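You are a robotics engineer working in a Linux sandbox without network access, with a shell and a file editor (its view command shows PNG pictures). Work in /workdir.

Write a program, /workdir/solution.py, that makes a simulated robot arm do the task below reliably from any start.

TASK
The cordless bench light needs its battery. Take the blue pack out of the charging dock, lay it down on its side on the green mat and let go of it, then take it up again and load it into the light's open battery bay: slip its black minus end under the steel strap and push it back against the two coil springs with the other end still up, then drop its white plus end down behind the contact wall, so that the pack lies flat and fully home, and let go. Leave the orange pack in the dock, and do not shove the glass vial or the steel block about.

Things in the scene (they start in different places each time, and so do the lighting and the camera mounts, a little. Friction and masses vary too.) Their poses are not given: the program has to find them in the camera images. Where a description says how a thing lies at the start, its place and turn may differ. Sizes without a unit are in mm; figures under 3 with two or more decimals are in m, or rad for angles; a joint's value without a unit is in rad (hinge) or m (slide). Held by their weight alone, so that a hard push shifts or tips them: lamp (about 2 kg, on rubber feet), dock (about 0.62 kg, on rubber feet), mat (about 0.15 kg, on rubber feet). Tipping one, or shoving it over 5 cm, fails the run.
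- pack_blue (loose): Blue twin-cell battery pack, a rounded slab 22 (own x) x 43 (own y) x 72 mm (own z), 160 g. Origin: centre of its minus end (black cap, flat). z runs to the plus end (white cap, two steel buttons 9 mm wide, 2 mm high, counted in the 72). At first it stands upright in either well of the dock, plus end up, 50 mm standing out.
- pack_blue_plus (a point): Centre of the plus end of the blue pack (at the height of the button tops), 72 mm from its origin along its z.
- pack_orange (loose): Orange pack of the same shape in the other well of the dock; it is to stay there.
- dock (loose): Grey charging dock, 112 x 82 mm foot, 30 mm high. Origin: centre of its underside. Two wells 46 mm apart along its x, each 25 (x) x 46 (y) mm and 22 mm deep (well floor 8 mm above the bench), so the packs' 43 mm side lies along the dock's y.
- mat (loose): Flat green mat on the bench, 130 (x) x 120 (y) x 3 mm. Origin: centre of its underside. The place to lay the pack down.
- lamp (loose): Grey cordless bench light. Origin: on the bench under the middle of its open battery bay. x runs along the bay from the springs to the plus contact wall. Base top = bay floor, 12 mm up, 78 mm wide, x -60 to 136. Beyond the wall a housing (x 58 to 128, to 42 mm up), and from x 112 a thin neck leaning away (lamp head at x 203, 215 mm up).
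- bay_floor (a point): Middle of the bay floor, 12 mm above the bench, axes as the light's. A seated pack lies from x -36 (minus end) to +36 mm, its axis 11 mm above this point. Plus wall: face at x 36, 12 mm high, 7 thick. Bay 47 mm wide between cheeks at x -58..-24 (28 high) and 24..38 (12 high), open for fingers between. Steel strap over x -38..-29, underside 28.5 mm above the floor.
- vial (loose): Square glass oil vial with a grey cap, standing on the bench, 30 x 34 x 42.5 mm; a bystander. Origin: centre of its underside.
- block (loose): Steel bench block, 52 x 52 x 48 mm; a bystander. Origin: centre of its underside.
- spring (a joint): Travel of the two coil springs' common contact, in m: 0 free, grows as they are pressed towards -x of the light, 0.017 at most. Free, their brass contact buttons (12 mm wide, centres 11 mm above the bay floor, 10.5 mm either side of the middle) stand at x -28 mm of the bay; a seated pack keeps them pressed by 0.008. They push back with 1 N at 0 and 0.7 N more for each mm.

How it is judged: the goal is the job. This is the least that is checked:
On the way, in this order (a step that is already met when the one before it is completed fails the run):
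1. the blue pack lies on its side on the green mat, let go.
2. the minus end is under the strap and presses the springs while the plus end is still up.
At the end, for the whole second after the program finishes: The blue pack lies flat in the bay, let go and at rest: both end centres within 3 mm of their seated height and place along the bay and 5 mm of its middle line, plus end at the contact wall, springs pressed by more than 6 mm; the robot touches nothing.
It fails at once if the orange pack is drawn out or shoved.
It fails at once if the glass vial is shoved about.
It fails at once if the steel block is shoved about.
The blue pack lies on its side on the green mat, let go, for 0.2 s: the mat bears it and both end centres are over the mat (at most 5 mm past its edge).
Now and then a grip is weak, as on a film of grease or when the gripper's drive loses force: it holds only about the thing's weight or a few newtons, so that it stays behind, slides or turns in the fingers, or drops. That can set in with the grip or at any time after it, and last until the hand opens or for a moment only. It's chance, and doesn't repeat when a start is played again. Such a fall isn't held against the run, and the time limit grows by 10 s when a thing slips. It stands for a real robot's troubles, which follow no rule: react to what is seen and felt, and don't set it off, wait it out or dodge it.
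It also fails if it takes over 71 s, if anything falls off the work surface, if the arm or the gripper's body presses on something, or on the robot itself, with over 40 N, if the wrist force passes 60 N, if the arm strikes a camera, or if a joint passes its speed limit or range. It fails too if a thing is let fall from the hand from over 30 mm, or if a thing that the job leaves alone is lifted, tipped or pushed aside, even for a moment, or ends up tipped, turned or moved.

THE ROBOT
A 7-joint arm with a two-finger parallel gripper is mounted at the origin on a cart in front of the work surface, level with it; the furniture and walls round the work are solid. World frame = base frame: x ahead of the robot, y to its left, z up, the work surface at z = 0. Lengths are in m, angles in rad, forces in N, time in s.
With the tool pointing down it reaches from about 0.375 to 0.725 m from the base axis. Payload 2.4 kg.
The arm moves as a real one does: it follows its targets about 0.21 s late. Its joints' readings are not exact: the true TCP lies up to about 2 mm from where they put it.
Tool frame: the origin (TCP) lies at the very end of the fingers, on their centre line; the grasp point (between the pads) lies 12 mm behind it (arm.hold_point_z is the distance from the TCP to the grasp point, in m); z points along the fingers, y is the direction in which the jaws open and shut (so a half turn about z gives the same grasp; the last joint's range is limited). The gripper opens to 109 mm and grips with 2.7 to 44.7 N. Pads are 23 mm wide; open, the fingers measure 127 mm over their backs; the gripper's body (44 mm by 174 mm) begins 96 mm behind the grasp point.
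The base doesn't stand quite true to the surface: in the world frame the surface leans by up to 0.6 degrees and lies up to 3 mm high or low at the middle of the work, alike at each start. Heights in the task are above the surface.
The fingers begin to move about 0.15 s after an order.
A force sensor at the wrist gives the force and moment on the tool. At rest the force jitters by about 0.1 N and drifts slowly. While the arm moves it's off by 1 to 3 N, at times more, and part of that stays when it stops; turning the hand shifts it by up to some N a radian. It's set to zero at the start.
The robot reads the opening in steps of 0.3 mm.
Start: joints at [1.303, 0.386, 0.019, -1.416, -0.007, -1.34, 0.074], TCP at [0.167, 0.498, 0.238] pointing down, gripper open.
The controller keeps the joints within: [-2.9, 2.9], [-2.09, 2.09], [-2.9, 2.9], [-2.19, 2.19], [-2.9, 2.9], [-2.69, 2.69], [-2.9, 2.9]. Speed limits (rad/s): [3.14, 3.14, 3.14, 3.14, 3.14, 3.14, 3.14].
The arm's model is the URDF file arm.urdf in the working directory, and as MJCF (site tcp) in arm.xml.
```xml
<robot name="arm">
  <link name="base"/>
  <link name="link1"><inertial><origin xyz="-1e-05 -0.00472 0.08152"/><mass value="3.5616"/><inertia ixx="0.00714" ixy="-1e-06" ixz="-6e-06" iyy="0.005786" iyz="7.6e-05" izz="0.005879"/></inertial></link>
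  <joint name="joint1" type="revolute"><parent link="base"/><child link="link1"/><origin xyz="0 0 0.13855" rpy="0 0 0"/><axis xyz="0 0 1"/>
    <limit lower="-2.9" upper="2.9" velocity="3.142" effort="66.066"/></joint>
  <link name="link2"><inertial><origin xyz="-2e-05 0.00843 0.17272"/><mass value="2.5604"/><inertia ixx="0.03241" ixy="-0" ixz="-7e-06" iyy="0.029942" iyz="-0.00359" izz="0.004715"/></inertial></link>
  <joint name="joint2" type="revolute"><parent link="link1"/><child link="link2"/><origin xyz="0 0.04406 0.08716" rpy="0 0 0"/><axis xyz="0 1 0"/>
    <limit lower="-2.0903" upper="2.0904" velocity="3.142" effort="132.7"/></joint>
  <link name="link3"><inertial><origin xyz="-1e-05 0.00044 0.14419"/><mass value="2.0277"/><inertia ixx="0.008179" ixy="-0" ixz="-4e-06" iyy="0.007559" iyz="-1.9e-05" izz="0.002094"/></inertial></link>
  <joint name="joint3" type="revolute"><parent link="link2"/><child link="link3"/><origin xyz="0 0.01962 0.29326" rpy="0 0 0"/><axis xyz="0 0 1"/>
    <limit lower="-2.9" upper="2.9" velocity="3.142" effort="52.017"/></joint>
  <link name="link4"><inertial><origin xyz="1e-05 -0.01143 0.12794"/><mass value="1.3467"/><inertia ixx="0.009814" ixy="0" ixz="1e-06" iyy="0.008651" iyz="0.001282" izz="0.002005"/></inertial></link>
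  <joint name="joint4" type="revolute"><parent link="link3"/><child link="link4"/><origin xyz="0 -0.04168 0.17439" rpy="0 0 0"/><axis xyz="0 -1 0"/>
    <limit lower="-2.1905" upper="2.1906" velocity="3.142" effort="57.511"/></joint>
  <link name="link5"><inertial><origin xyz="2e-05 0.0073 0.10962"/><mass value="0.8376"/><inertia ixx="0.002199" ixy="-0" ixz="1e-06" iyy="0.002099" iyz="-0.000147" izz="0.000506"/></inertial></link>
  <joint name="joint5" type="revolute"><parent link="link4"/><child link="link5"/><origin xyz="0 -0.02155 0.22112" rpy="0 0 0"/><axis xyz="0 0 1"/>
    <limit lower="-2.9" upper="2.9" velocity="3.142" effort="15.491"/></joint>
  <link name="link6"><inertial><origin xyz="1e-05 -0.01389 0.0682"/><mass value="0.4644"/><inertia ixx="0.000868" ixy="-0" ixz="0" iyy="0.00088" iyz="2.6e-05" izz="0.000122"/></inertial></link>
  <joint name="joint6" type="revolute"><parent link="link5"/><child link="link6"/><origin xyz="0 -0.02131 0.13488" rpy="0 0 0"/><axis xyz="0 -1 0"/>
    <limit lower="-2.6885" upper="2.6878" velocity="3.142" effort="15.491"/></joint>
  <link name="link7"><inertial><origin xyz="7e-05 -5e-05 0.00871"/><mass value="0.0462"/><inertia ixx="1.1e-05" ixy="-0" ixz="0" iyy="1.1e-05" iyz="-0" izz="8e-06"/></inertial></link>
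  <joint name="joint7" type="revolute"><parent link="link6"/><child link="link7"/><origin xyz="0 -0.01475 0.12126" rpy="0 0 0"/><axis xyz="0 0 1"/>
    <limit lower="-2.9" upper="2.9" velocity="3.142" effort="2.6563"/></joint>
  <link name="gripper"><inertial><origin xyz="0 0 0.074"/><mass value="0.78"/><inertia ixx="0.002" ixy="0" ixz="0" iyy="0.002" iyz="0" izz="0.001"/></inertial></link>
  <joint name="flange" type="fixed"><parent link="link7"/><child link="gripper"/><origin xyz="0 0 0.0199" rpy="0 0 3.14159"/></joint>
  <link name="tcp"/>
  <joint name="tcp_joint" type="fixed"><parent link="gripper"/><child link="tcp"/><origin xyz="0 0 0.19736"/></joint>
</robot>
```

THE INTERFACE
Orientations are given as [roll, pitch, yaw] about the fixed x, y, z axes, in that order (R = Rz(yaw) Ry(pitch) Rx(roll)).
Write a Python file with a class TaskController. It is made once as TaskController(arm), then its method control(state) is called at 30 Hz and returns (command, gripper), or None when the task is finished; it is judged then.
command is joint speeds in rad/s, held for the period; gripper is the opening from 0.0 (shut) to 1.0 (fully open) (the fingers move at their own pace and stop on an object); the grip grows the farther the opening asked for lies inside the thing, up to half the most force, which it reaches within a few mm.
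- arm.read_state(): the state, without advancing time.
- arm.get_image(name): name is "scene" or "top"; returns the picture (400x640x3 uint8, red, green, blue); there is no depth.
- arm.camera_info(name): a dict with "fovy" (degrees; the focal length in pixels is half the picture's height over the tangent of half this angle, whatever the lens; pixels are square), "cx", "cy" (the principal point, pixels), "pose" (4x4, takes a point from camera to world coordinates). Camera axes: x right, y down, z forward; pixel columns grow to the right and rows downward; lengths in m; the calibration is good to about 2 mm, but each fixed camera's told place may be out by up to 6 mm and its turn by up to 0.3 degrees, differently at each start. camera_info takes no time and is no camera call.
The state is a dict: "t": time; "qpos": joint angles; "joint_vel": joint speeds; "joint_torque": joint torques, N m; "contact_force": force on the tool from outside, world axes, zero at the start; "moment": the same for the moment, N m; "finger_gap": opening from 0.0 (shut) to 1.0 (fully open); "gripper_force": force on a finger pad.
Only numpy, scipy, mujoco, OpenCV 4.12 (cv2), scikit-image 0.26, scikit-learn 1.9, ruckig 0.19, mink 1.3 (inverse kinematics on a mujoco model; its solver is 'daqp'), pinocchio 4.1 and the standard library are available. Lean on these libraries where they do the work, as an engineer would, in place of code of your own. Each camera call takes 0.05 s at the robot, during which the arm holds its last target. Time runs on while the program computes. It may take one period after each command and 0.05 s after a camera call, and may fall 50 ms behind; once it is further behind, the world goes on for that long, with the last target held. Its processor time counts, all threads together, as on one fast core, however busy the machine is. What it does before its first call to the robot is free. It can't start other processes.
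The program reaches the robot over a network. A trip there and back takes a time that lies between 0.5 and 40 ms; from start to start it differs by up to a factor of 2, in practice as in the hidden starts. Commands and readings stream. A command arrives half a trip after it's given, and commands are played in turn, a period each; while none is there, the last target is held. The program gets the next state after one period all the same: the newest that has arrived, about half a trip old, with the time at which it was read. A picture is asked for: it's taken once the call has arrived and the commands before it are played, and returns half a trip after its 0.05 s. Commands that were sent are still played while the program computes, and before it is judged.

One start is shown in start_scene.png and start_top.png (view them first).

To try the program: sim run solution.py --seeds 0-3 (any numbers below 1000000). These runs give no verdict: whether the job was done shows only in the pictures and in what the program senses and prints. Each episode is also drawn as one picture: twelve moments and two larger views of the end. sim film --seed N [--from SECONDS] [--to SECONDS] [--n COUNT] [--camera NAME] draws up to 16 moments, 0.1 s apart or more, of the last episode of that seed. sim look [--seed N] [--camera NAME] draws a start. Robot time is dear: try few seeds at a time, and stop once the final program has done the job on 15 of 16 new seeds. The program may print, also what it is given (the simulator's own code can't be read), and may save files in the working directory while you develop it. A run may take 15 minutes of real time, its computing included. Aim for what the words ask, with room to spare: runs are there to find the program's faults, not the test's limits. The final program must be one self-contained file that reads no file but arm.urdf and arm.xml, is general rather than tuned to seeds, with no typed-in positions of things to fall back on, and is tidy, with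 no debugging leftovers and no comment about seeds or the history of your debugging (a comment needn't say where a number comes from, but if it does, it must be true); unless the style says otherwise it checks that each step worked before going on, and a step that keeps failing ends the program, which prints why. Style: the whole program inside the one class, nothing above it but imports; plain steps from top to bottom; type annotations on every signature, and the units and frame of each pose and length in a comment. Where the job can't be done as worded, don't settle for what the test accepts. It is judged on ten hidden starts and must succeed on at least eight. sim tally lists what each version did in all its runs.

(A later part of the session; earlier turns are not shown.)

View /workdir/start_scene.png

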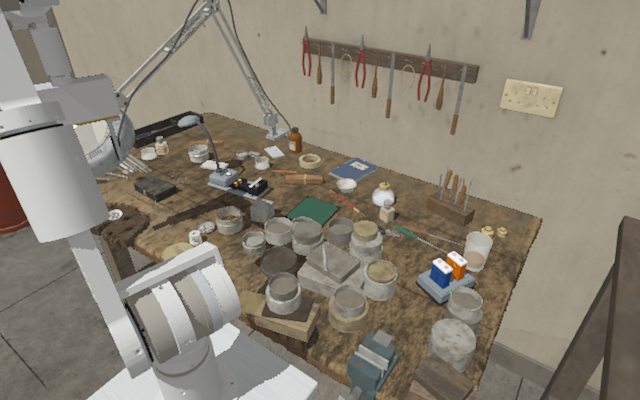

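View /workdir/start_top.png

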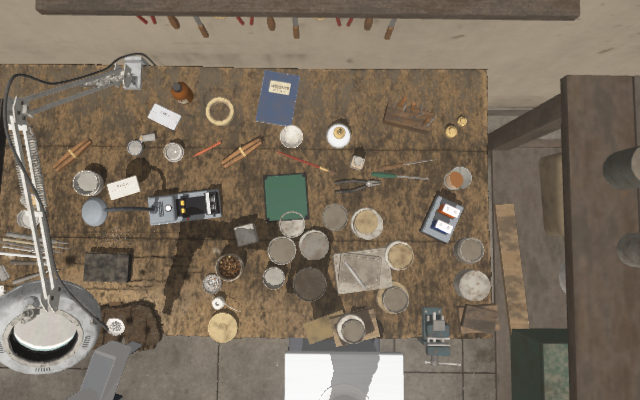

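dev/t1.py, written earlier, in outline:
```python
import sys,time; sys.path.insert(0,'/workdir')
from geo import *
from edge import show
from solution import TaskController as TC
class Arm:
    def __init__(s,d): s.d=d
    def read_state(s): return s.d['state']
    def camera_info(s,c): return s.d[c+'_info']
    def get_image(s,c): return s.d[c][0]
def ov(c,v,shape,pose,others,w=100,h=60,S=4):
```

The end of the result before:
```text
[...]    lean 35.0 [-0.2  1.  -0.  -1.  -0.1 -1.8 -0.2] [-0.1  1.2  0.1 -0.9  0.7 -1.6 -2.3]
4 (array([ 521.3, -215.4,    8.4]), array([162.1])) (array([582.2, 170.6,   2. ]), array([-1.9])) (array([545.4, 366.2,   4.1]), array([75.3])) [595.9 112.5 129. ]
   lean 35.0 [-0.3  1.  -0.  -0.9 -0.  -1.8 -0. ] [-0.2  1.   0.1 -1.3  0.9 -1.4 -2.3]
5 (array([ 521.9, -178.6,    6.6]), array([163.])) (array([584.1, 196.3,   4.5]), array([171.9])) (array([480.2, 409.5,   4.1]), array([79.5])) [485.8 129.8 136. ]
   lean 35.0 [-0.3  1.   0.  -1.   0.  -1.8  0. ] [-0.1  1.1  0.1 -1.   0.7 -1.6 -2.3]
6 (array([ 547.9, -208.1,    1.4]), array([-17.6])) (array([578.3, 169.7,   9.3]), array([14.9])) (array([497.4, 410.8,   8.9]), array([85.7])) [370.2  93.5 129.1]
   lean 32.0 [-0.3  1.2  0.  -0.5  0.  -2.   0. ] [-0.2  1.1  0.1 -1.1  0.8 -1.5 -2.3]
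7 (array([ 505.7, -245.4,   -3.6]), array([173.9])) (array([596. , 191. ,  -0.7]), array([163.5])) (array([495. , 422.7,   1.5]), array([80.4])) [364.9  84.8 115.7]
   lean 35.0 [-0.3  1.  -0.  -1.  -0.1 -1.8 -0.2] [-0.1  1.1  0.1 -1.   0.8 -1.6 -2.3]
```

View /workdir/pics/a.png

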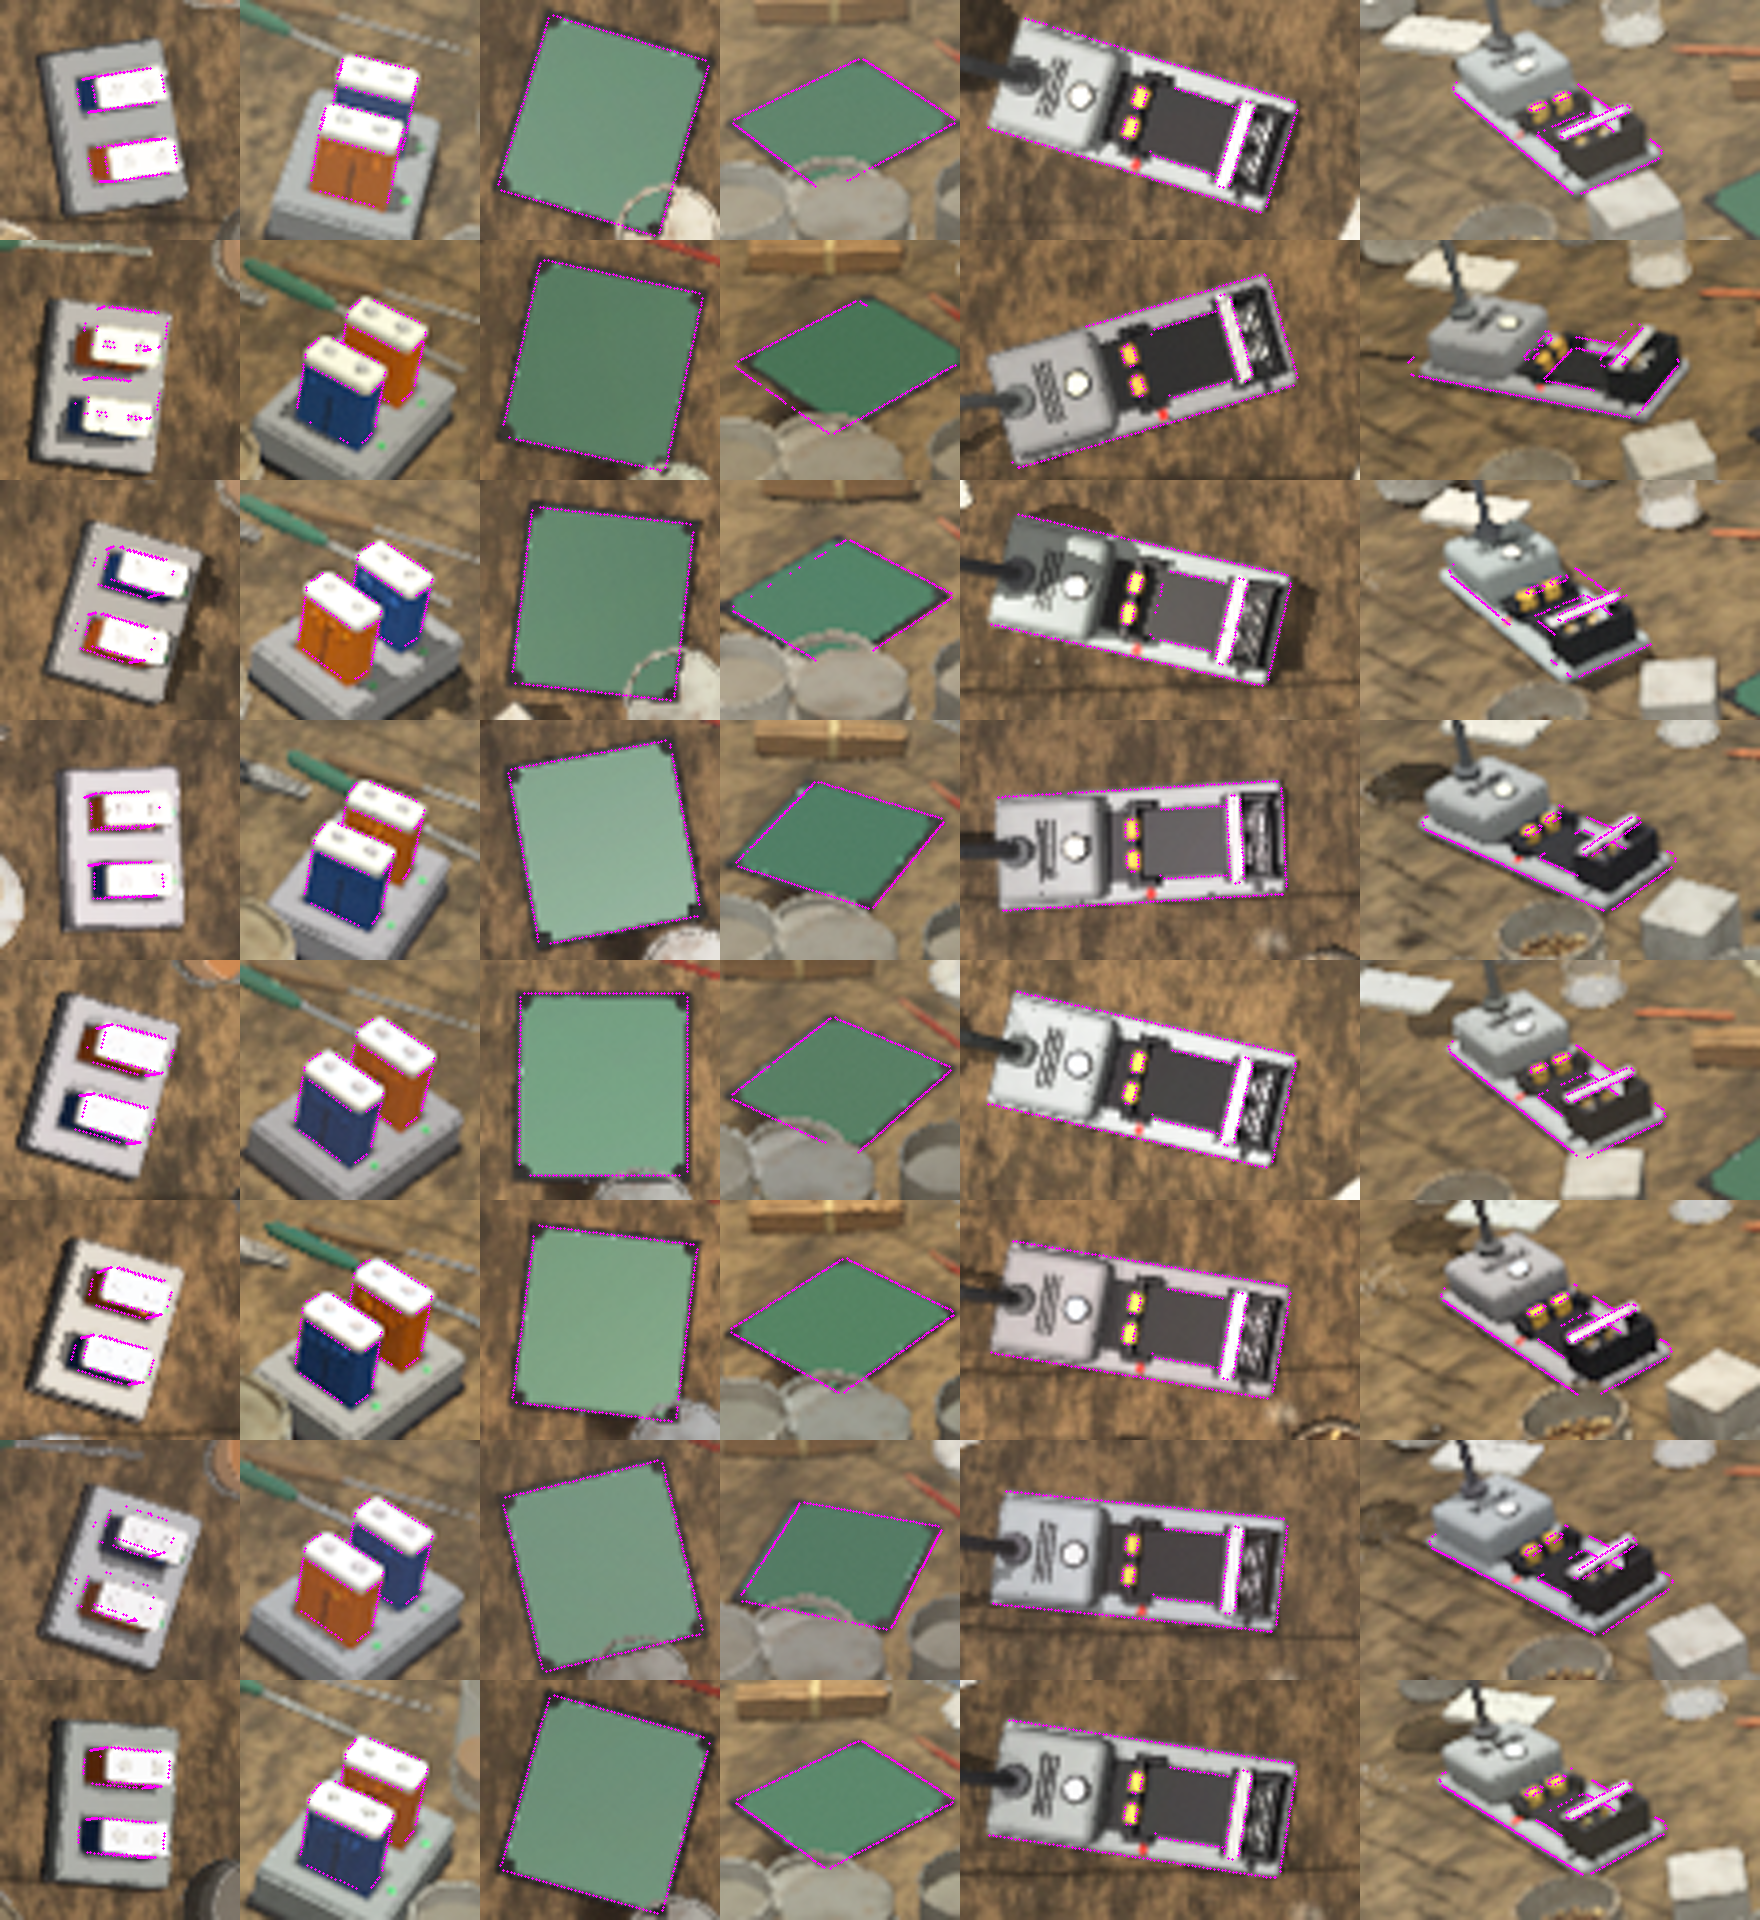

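```bash
cd /workdir; cat > dev/wrap.py <<'E'

import pickle, traceback, inspect, time
_Base = TaskController
class TaskController(_Base):
    def __init__(s, arm):
        s.log=[]; s.views=[]; s.ev=[]; s.snaps=[]
        super().__init__(arm)
    def _look(s):
        v=super()._look(); s.views.append({k:(x.astype(np.uint8) if k in s.CAMERAS else x) for k,x in v.items()}|{'t':s.state['t']}); v['i']=len(s.views)-1; return v
    def _fit(s,view,shape,guess,slack,others,reaches):
        p=super()._fit(view,shape,guess,slack,others,reaches)
        s.snaps.append(dict(i=view['i'],t=s.state['t'],shape=shape,guess=guess,pose=p,slack=slack,others=others,camera=dict(s.camera),dock=s.dock,mat=s.mat,lamp=s.lamp,held=s.held)); return p
    def control(s,st):
        try: r=super().control(st)
        except Exception: print(traceback.format_exc()); r=None
        g=s.steps; names=[]
        while g is not None and getattr(g,'gi_frame',None) is not None:
            names.append('%s:%d'%(g.gi_code.co_name,g.gi_frame.f_lineno)); g=g.gi_yieldfrom
        s.log.append(dict(st,want=s.joints,gap=s.gap,where=names,lamp=s.lamp,held=s.held))
        if r is None or st['t']>88:
            key='%.5f'%s.info['top']['pose'][0][3]
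            print('log',key,'t',round(st['t'],1))
            pickle.dump(dict(log=s.log,views=s.views,snaps=s.snaps,info=s.info),open('data/run_%s.pkl'%key,'wb')); return None
        return r
E
cat > dev/go.sh <<'E'
#!/bin/bash
cd /workdir; cat solution.py dev/wrap.py $2 > dev/logged.py; sim run dev/logged.py --seeds $1 | tee dev/last.txt
python - <<'P'
import re,os
seed=None
for l in open('/workdir/dev/last.txt'):
    if m:=re.match(r'seed (\d+):',l): seed=m[1]
    if m:=re.search(r'log (\S+) t',l): os.rename(f'/workdir/data/run_{m[1]}.pkl',f'/workdir/data/r{seed}.pkl')
P
E
chmod +x dev/go.sh
cat > dev/rl.py <<'E'
import sys; sys.path.insert(0,'/workdir')
from t1 import *
np.set_printoptions(precision=1,suppress=True,linewidth=200,floatmode='fixed')
def open_run(seed):
    R=pickle.load(open(f'/workdir/data/r{seed}.pkl','rb'))
    c=TC(Arm({'state':R['log'][0],**{n+'_info':R['info'][n] for n in R['info']}}))
    for v in R['views']:
        for n in c.CAMERAS: v[n]=v[n].astype(np.float32)
    return R,c
if __name__=='__main__':
    R,c=open_run(sys.argv[1]); mode=sys.argv[2]
    if mode=='steps':
        last=None
        for l in R['log']:
            w=l['where'][1:3]
            if w!=last: print(round(l['t'],2),*w,c._tool(l['qpos'])[:3,3]*1e3,l['contact_force'],round(l['finger_gap']*109,1),round(l['gripper_force'],1))
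            last=w
    if mode=='t':
        for l in R['log'][::int(sys.argv[5])]:
            if float(sys.argv[3])<=l['t']<=float(sys.argv[4]):
                T=c._tool(l['qpos']); W=c._tool(l['want']); c.state=l; c.lamp=l['lamp']; c.held=l['held']; inb=any('_load:' in w for w in l['where']); Rl=c.lamp[:3,:3] if inb else np.eye(3)
                print('%.2f'%l['t'],l['where'][-2:-1],np.array(c._bay_place())*[1e3,1e3,1] if inb else T[:3,3]*1e3,'e',(W-T)[:3,3]@Rl*1e3,'F',l['contact_force']@Rl,'M',l['moment']@Rl*100,round(l['finger_gap']*109,1),round(l['gripper_force'],1))
    if mode=='fits':
        o=[]
        for s in R['snaps']:
            c.camera=s['camera']; v=R['views'][s['i']]; P=s['pose']
            print(round(s['t'],1),s['i'],len(s['shape']),P[:3,3]*1e3,'x',np.degrees(P[:3,0]),'z',np.degrees(P[:3,2]),'d',(P-s['guess'])[:3,3]*1e3)
            o.append(ov(c,v,s['shape'],P,s['others']+[(v['hand'],v['tool'])],64,52,5))
        while len(o)%3: o.append(o[0]*0)
        cv2.imwrite('/workdir/pics/a.png',np.vstack([np.hstack(o[i:i+3]) for i in range(0,len(o),3)])[...,::-1])
E
dev/go.sh 0; python dev/rl.py 0 steps; python dev/rl.py 0 fits
```

View /workdir/pics/a.png

```text
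seed 0: stopped at 81.00 s: out of time (81.0 s, 5.41 s of it while the program computed)
  peaks (forces smoothed over 0.04 s; joint_speed as a share of its limit): {'wrist_N': 9.27, 'joint_speed': 0.75}
  printed:
    moved 0.002222526086159505 [[ 0.  -1.8  0.1]
     [ 0.1 -1.8  1.3]]
    share 0.8838301954929426
    The pack did not come along.
    share 0.864685985078288
    ends [[-120.   -76.4   -7.7]
     [-256.8 -107.9   -7.7]]
    moved 0.002969423409316604 [[-0.2 -0.7 -1.4]
     [ 0.2 -0.3 -2.9]]
    push 8.865927550996645 (np.float64(-0.034536519425778955), np.float64(0.0017813657442746315), np.float64(13.016602067239388))
    share 0.8431267836715721
    ends [[-0.1 -3.5  5. ]
     [-0.5 -2.1 -1.8]]
    moved 0.0029122471388904484 [[ 0.6  1.9 -2.1]
     [ 0.4  0.2  2.7]]
    push 7.053984805137211 (np.float64(-0.03506291182844575), np.float64(0.0019520239132461408), np.float64(12.857055749079363))
    share 0.8527233704332361
    ends [[ 1.   1.7  5.9]
     [ 0.7 -1.8  0.6]]
    moved 0.014672418985613651 [[  2.4   6.6 -12.9]
     [ -1.4  -4.9   9.5]]
    The pack has slipped in the fingers by 15 mm.
    moved 0.010007986399462354 [[-0.   0.7  9.6]
     [-0.8 -1.8 -9.8]]
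    The pack has slipped in the fingers by 10 mm.
    moved 0.011616778724913747 [[  2.3   2.  -11.2]
     [  0.8   1.1   4.7]]
    The pack has slipped in the fingers by 12 mm.
    moved 0.010879258326713171 [[-0.3  0.1 10.9]
     [-0.6 -0.8 -1.4]]
    The pack has slipped in the fingers by 11 mm.
    share 0.8716162650699221
    ends [[-175.   -96.2  -12.9]
     [-175.1  -98.2  -12.9]]
seed 0 drawn, picture: /workdir/pics/film_10_0.png
1 run
Traceback (most recent call last):
  File "/workdir/dev/rl.py", line 11, in <module>
    R,c=open_run(sys.argv[1]); mode=sys.argv[2]
        ~~~~~~~~^^^^^^^^^^^^^
  File "/workdir/dev/rl.py", line 5, in open_run
    R=pickle.load(open(f'/workdir/data/r{seed}.pkl','rb'))
                  ~~~~^^^^^^^^^^^^^^^^^^^^^^^^^^^^^^^^^^^
FileNotFoundError: [Errno 2] No such file or directory: '/workdir/data/r0.pkl'
Traceback (most recent call last):
  File "/workdir/dev/rl.py", line 11, in <module>
    R,c=open_run(sys.argv[1]); mode=sys.argv[2]
        ~~~~~~~~^^^^^^^^^^^^^
  File "/workdir/dev/rl.py", line 5, in open_run
    R=pickle.load(open(f'/workdir/data/r{seed}.pkl','rb'))
                  ~~~~^^^^^^^^^^^^^^^^^^^^^^^^^^^^^^^^^^^
FileNotFoundError: [Errno 2] No such file or directory: '/workdir/data/r0.pkl'
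```

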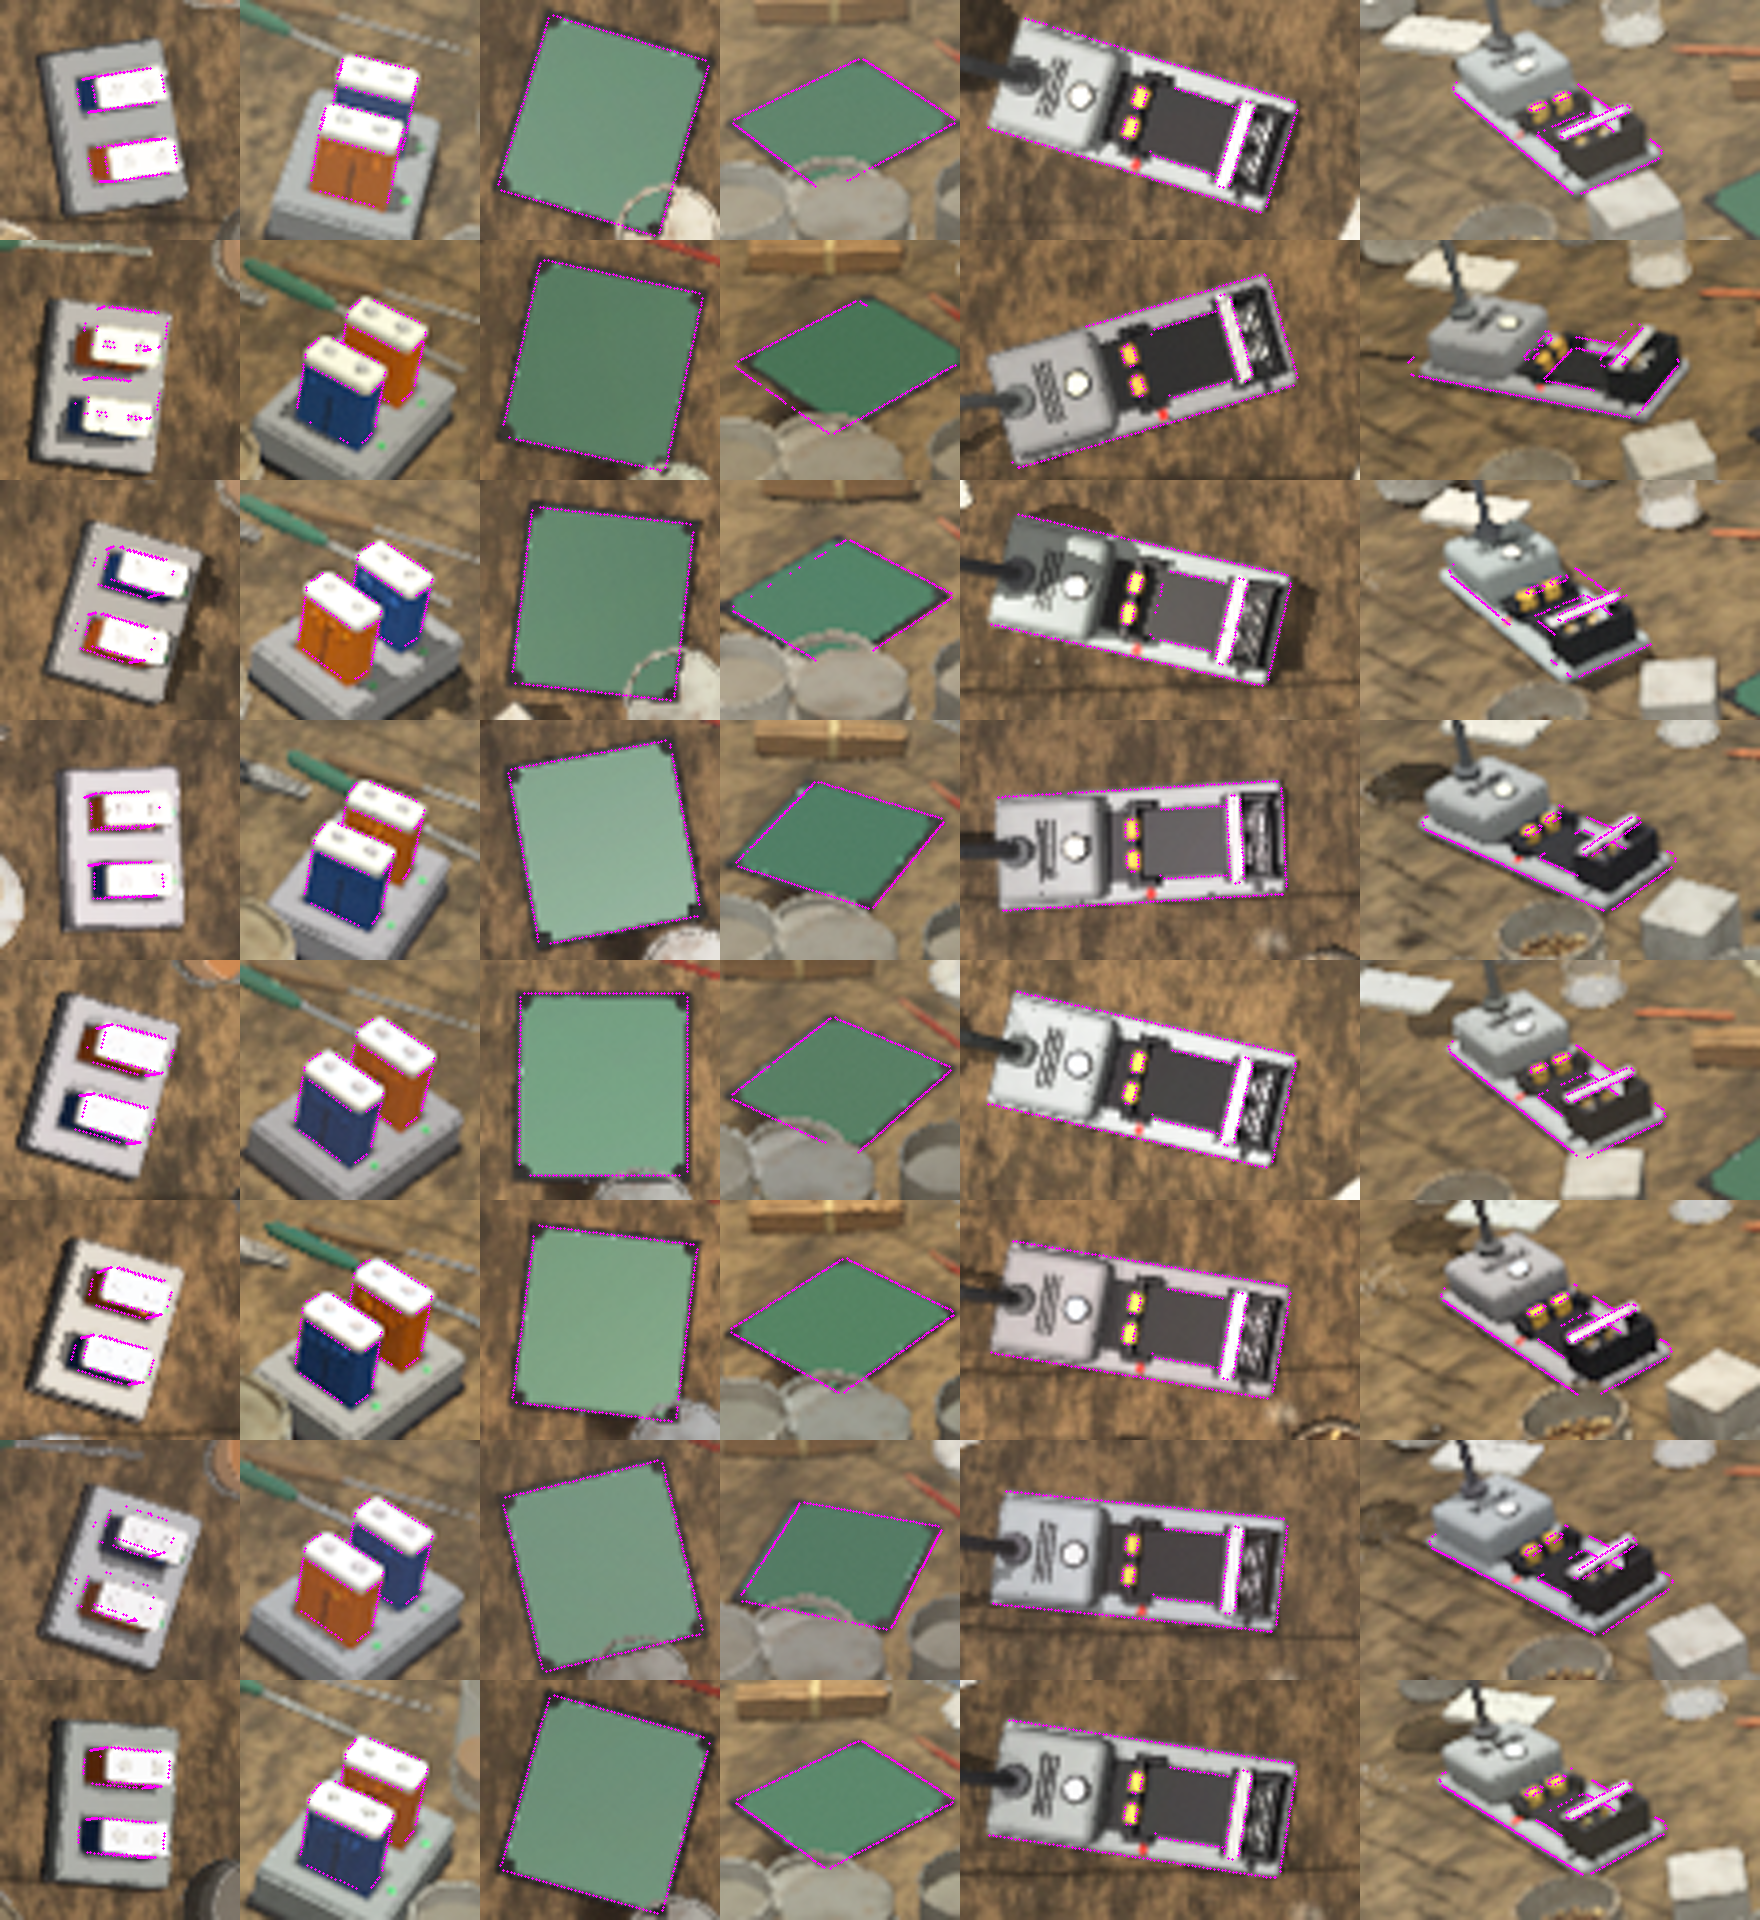

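View /workdir/pics/film_10_0.png

```bash
cd /workdir; sed -i "s/st\['t'\]>88/st['t']>s.tmax/; s/^    def __init__(s, arm):/    tmax=69.5\n&/" dev/wrap.py; echo "TaskController.tmax=52" > dev/short.py; dev/go.sh 0 dev/short.py; python dev/rl.py 0 steps; python dev/rl.py 0 fits
```

View /workdir/pics/a.png

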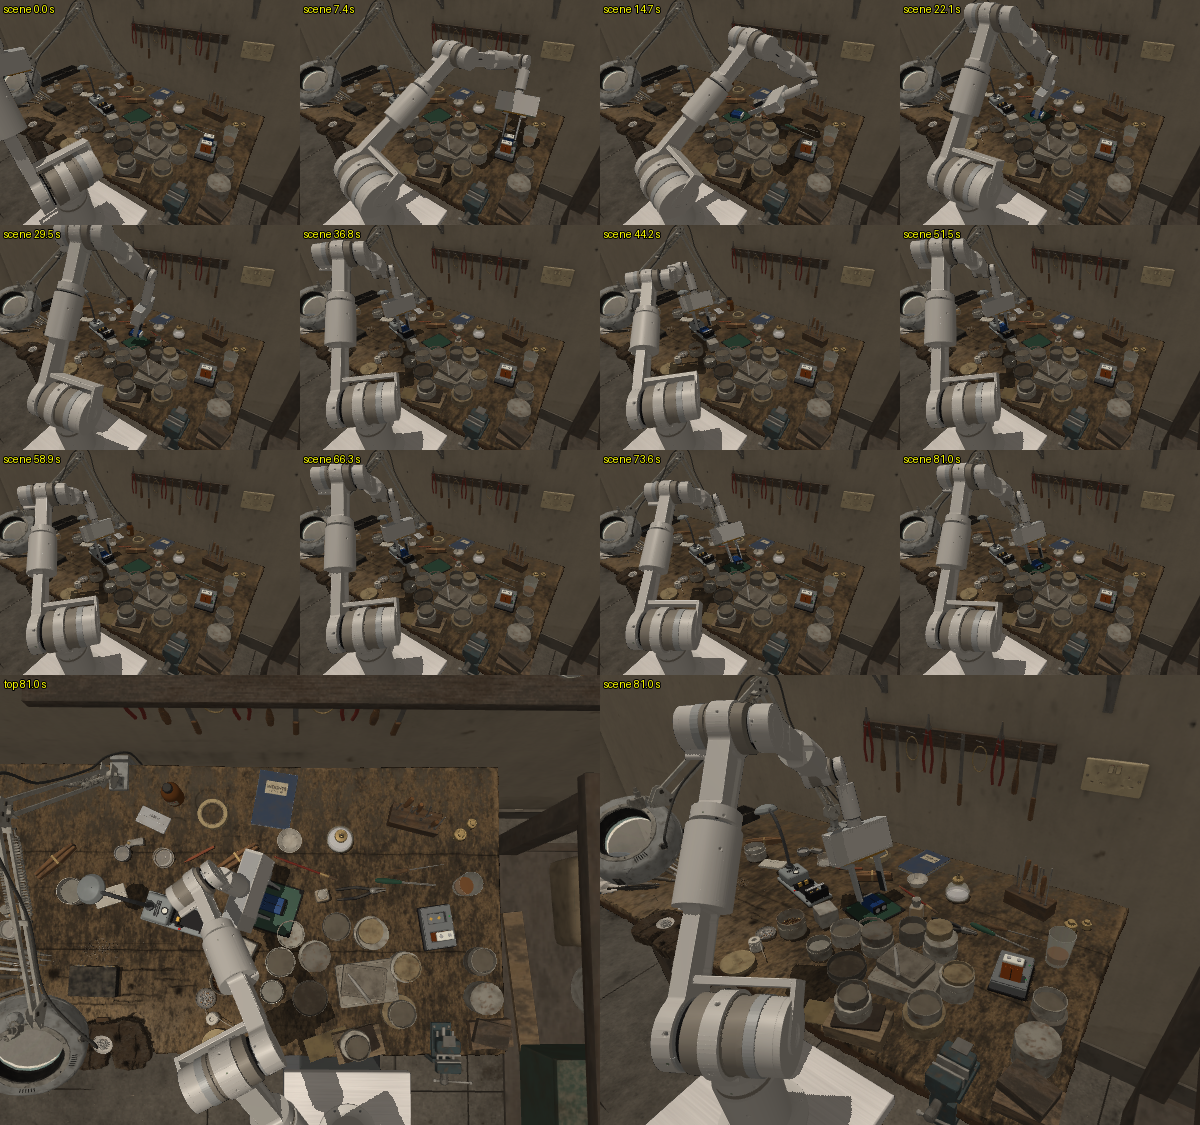

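```text
seed 0: ran (53.31 s, 2.65 s of it while the program computed)
  peaks (forces smoothed over 0.04 s; joint_speed as a share of its limit): {'wrist_N': 10.29, 'joint_speed': 0.75}
  printed:
    moved 0.002321515347618161 [[-0.  -1.8  0.3]
     [ 0.1 -1.8  1.5]]
    share 0.8873467661658876
    moved 0.0037664478417908393 [[-0.3 -1.6  3.4]
     [-0.  -1.3  2.3]]
    push 8.792624577254887 (np.float64(-0.03435230933553121), np.float64(0.0017486676261071997), np.float64(13.032228353476505))
    share 0.7945530171879596
    ends [[ 0.3  1.8 13.8]
     [-0.9 -2.7  1.3]]
    The pack did not come along.
    share 0.8690853639089767
    ends [[14.5 -0.2 -2.3]
     [12.   0.8 16.7]]
    log 0.47814 t 52.0
seed 0 drawn, picture: /workdir/pics/film_11_0.png
1 run
0.0 _survey:121 _move:755 [163.1 498.3 237.2] [0.0 0.0 0.0] 108.9 0.0
2.07 _survey:123 _stop_and_look:508 [554.4 -81.9 126.8] [ 2.1 -2.9 -0.1] 70.1 0.0
2.53 _lay_on_mat:132 _pick:145 [564.0 -89.4 121.0] [ 1.3 -1.8  0.5] 70.1 0.0
4.13 _lay_on_mat:132 _pick:149 [ 541.3 -218.4  106.3] [ 1.6 -3.2 -1.6] 68.9 0.0
4.6 _lay_on_mat:132 _pick:153 [ 538.5 -225.0  104.8] [ 1.4 -1.4 -1.3] 68.9 0.0
5.61 _lay_on_mat:132 _pick:157 [ 537.9 -226.5   72.3] [ 1.2 -1.3 -1.1] 68.9 0.0
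6.34 _lay_on_mat:132 _pick:159 [ 537.5 -225.7   64.6] [ 1.2 -1.7 -1.2] 68.9 0.0
7.47 _lay_on_mat:132 _pick:169 [ 537.7 -224.3   63.9] [ 1.0 -1.3 -0.8] 43.0 22.3
8.24 _lay_on_mat:132 _pick:171 [ 537.8 -224.2  100.1] [ 1.2 -1.6 -2.5] 43.0 22.3
8.38 _lay_on_mat:133 _set_down:183 [ 537.9 -224.2  106.0] [ 1.1 -2.0 -3.0] 43.0 22.3
10.24 _lay_on_mat:133 _set_down:185 [574.2 170.8  94.2] [-2.0  0.1  0.1] 43.0 22.3
10.71 _lay_on_mat:133 _set_down:193 [576.1 171.9  88.5] [-0.9 -0.9  0.4] 43.0 22.3
11.97 _lay_on_mat:133 _set_down:194 [575.7 173.9  27.7] [-0.8 -0.9 -0.6] 43.0 22.3
12.23 _lay_on_mat:133 _set_down:195 [575.8 173.7  20.2] [-1.0 -0.6  0.1] 43.0 22.3
12.57 _lay_on_mat:133 _set_down:196 [575.7 173.9  18.7] [-0.8 -1.9  2.6] 43.0 22.3
14.33 _lay_on_mat:134 _find_pack:442 [589.3 104.3  61.9] [-1.6 -3.1  1.2] 67.1 0.0
14.8 _pick:145 _travel:725 [590.0 104.3  70.3] [-1.1 -0.9  1.8] 67.1 0.0
17.38 _pick:149 _stop_and_look:508 [574.6 189.0  58.9] [ 0.2 -4.1 -1.5] 68.9 0.0
17.84 _pick:153 _move:755 [574.2 187.8  53.0] [ 0.2 -3.8 -0.6] 68.9 0.0
18.92 _pick:157 _settle:769 [573.4 188.9  15.6] [ 0.7 -4.0 -0.8] 68.9 0.0
19.38 _pick:157 _settle:771 [573.7 188.5  10.2] [ 0.2 -3.9 -0.6] 68.9 0.0
19.65 _pick:159 _set_gap:764 [573.7 188.5  10.1] [ 0.3 -4.0 -0.6] 68.9 0.0
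20.48 _pick:159 _set_gap:765 [572.1 188.5  10.1] [-0.5 -4.5  0.0] 43.0 22.3
20.78 _pick:169 _move:755 [572.1 188.5  10.1] [-0.5 -4.6 -0.0] 43.0 22.3
21.55 _pick:171 _wait:775 [573.5 189.2  46.5] [-0.5 -3.5 -2.1] 43.0 22.3
21.68 _load:200 _travel:725 [573.6 189.2  52.3] [ 0.3 -3.6 -2.5] 43.0 22.3
23.38 _load:201 _stop_and_look:508 [534.0 412.5  83.8] [-0.1  0.1 -1.6] 43.0 22.3
23.85 _load:211 _move:755 [535.8 412.2  74.4] [ 0.0  0.2 -1.7] 43.0 22.3
24.93 _load:212 _settle:769 [534.8 407.3  42.4] [-0.3  0.2 -2.2] 43.0 22.3
25.39 _load:212 _settle:771 [534.6 406.7  36.2] [-0.1  0.1 -1.7] 43.0 22.3
25.66 _load:213 _move:755 [534.5 406.7  36.0] [-0.1  0.2 -1.8] 43.0 22.3
27.12 _load:213 _move:757 [534.4 406.9  30.0] [-0.2 -0.1 -0.3] 43.0 22.3
27.16 _load:218 _move:755 [534.4 406.8  29.9] [-0.4 -0.4  0.3] 43.0 22.3
27.36 _load:219 _move:755 [534.4 406.8  29.9] [-0.4 -0.2  0.7] 43.0 22.3
27.73 _load:220 _settle:769 [534.3 403.5  29.2] [-0.3  0.1 -2.0] 43.0 22.3
28.19 _load:220 _settle:771 [532.3 406.9  29.4] [-0.2 -0.1 -1.8] 43.0 22.3
28.46 _load:224 _move:755 [533.6 405.0  29.6] [-0.4  0.1 -2.0] 43.0 22.3
30.26 _load:225 _wait:775 [530.3 389.3  28.8] [ 3.2  7.9 -2.1] 43.0 22.3
30.56 _load:230 _move:755 [530.0 388.4  28.7] [ 3.4  8.1 -2.0] 43.0 22.3
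31.49 _load:231 _wait:775 [529.9 388.3  23.8] [ 1.7  7.8 -0.8] 43.0 22.3
31.79 _load:232 _move:755 [530.0 388.2  22.8] [ 2.1  7.7 -2.0] 43.0 22.3
32.56 _load:233 _move:755 [530.2 388.1  21.3] [ 1.7  7.8 -0.3] 43.0 22.3
33.12 _load:234 _let_go:245 [530.5 389.0  21.6] [ 1.9  7.2 -4.0] 43.0 22.3
33.26 _load:234 _let_go:246 [530.6 389.3  22.4] [ 2.1  6.8 -3.9] 43.0 22.3
34.09 _load:234 _let_go:247 [531.9 384.5  21.7] [-0.0 -0.2 -0.4] 66.8 0.0
34.89 _find_pack:442 _stop_and_look:508 [529.7 389.0  98.6] [-0.3  1.0  0.0] 67.1 0.0
35.36 _pick:145 _travel:725 [530.3 387.4 110.6] [-0.2 -0.1 -0.6] 67.1 0.0
37.76 _pick:149 _stop_and_look:508 [532.4 387.2  75.7] [-0.9 -4.4  0.9] 68.9 0.0
38.23 _pick:153 _move:755 [531.3 386.1  67.8] [-1.1 -4.3  1.3] 68.9 0.0
39.28 _pick:157 _settle:769 [530.9 385.7  32.5] [-1.0 -4.2  1.0] 68.9 0.0
39.75 _pick:157 _settle:771 [530.9 385.8  27.0] [-0.9 -4.0  1.2] 68.9 0.0
40.02 _pick:159 _set_gap:764 [530.4 386.6  26.7] [-0.9 -4.0  1.1] 68.9 0.0
40.85 _pick:159 _set_gap:765 [530.6 387.3  26.3] [ 0.4 -4.2 -0.2] 43.8 21.8
41.15 _pick:169 _move:755 [530.6 387.2  26.2] [ 0.1 -3.3  1.0] 43.8 21.9
41.58 _pick:169 _move:757 [526.8 389.8  32.5] [ 0.4 -1.0 -7.5] 43.8 21.7
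41.62 _pick:171 _wait:775 [526.2 389.9  34.2] [  0.3  -1.3 -10.4] 43.8 21.7
41.75 _pick:175 _move:755 [526.5 390.6  37.6] [-0.2 -0.2 -6.6] 43.5 21.8
41.88 _pick:175 _move:757 [527.3 390.8  37.3] [-0.8 -0.2 -1.7] 43.2 22.2
41.92 _pick:176 _let_go:245 [527.3 390.6  37.0] [-0.6 -1.0 -0.8] 43.2 22.2
42.05 _pick:176 _let_go:246 [527.5 390.5  36.8] [-0.3 -1.0 -0.4] 43.2 22.2
42.88 _pick:176 _let_go:247 [529.1 387.6  37.5] [-0.8 -3.9  1.0] 66.8 0.0
43.68 _find_pack:442 _stop_and_look:508 [530.8 384.7 114.3] [-0.7 -4.7  1.7] 67.1 0.0
44.15 _lay_on_mat:132 _pick:145 [529.7 388.2 128.4] [-0.7 -4.2  1.1] 67.1 0.0
45.78 _lay_on_mat:132 _pick:149 [517.0 414.7  76.8] [-0.3 -5.3 -0.1] 68.9 0.0
46.25 _lay_on_mat:132 _pick:153 [526.8 400.8  63.7] [-0.6 -4.5  0.2] 68.9 0.0
47.38 _lay_on_mat:132 _pick:157 [531.2 395.1  30.1] [-0.5 -4.1  0.2] 68.9 0.0
48.11 _lay_on_mat:132 _pick:159 [531.2 395.2  24.1] [-0.6 -4.4  0.2] 68.9 0.0
49.24 _lay_on_mat:132 _pick:169 [531.4 394.8  23.9] [-1.0 -3.9 -0.3] 44.4 21.8
50.01 _lay_on_mat:132 _pick:171 [532.0 394.1  60.6] [-0.3 -3.9 -1.4] 44.4 21.8
50.14 _lay_on_mat:133 _set_down:183 [531.9 394.4  66.4] [-0.7 -4.0 -1.4] 44.4 21.8
51.61 _lay_on_mat:133 _set_down:185 [569.0 187.1  88.6] [-0.8 -4.1 -2.0] 44.4 21.8
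2.5 0 4 [ 514.3 -225.9    1.8] x [56.6  9.1 -0.1] z [ 0.1 -0.1 57.3] d [-1.6  1.4  1.8]
2.5 0 1 [572.2 191.5  -1.6] x [-55.0  16.0  -0.0] z [-0.1 -0.0 57.3] d [-3.0 -1.7 -1.6]
2.5 0 5 [531.1 392.6   4.0] x [16.8 54.8 -0.1] z [ 0.1  0.1 57.3] d [-1.9 -1.8  4.0]
4.6 0 3 [ 536.4 -223.9   10.6] x [56.6  9.1 -0.1] z [ 0.1 -0.1 57.3] d [-0.5 -1.7  0.8]
10.7 3 3 [565.3 223.3  87.5] x [-0.4  1.0 57.3] z [ 11.5 -56.1   1.1] d [-0.5  0.6 -1.4]
14.8 4 3 [566.4 224.1  17.8] x [  7.4   3.7 -56.7] z [ 11.2 -56.1  -2.1] d [-0.7 -0.8 -1.6]
17.8 4 3 [566.4 225.0  14.7] x [  0.0   0.0 -57.3] z [ 11.1 -56.2  -0.0] d [-0.0  0.9 -1.7]
23.9 6 3 [524.9 375.4  70.2] x [  5.0  16.1 -54.7] z [16.1 52.3 16.9] d [-0.3 -1.6  3.4]
23.9 1 5 [528.9 388.6   1.7] x [16.6 54.8 -0.0] z [ 0.0  0.0 57.3] d [-2.2 -4.0 -2.3]
35.4 7 3 [516.9 354.9  37.3] x [  3.5 -11.8 -56.0] z [19.7 52.9 -9.9] d [ 0.3 -0.9  5.6]
38.2 7 3 [516.8 354.8  37.4] x [  3.5 -11.8 -56.0] z [19.7 52.9 -9.9] d [-0.1 -0.1  0.1]
44.1 9 3 [522.8 367.9  21.3] x [ 10.7  12.5 -54.9] z [15.2 53.1 15.1] d [ 1.6  0.6 -1.7]
46.2 9 3 [523.1 367.7  21.1] x [ 10.7  12.5 -54.9] z [15.2 53.1 15.1] d [ 0.2 -0.3 -0.2]
```

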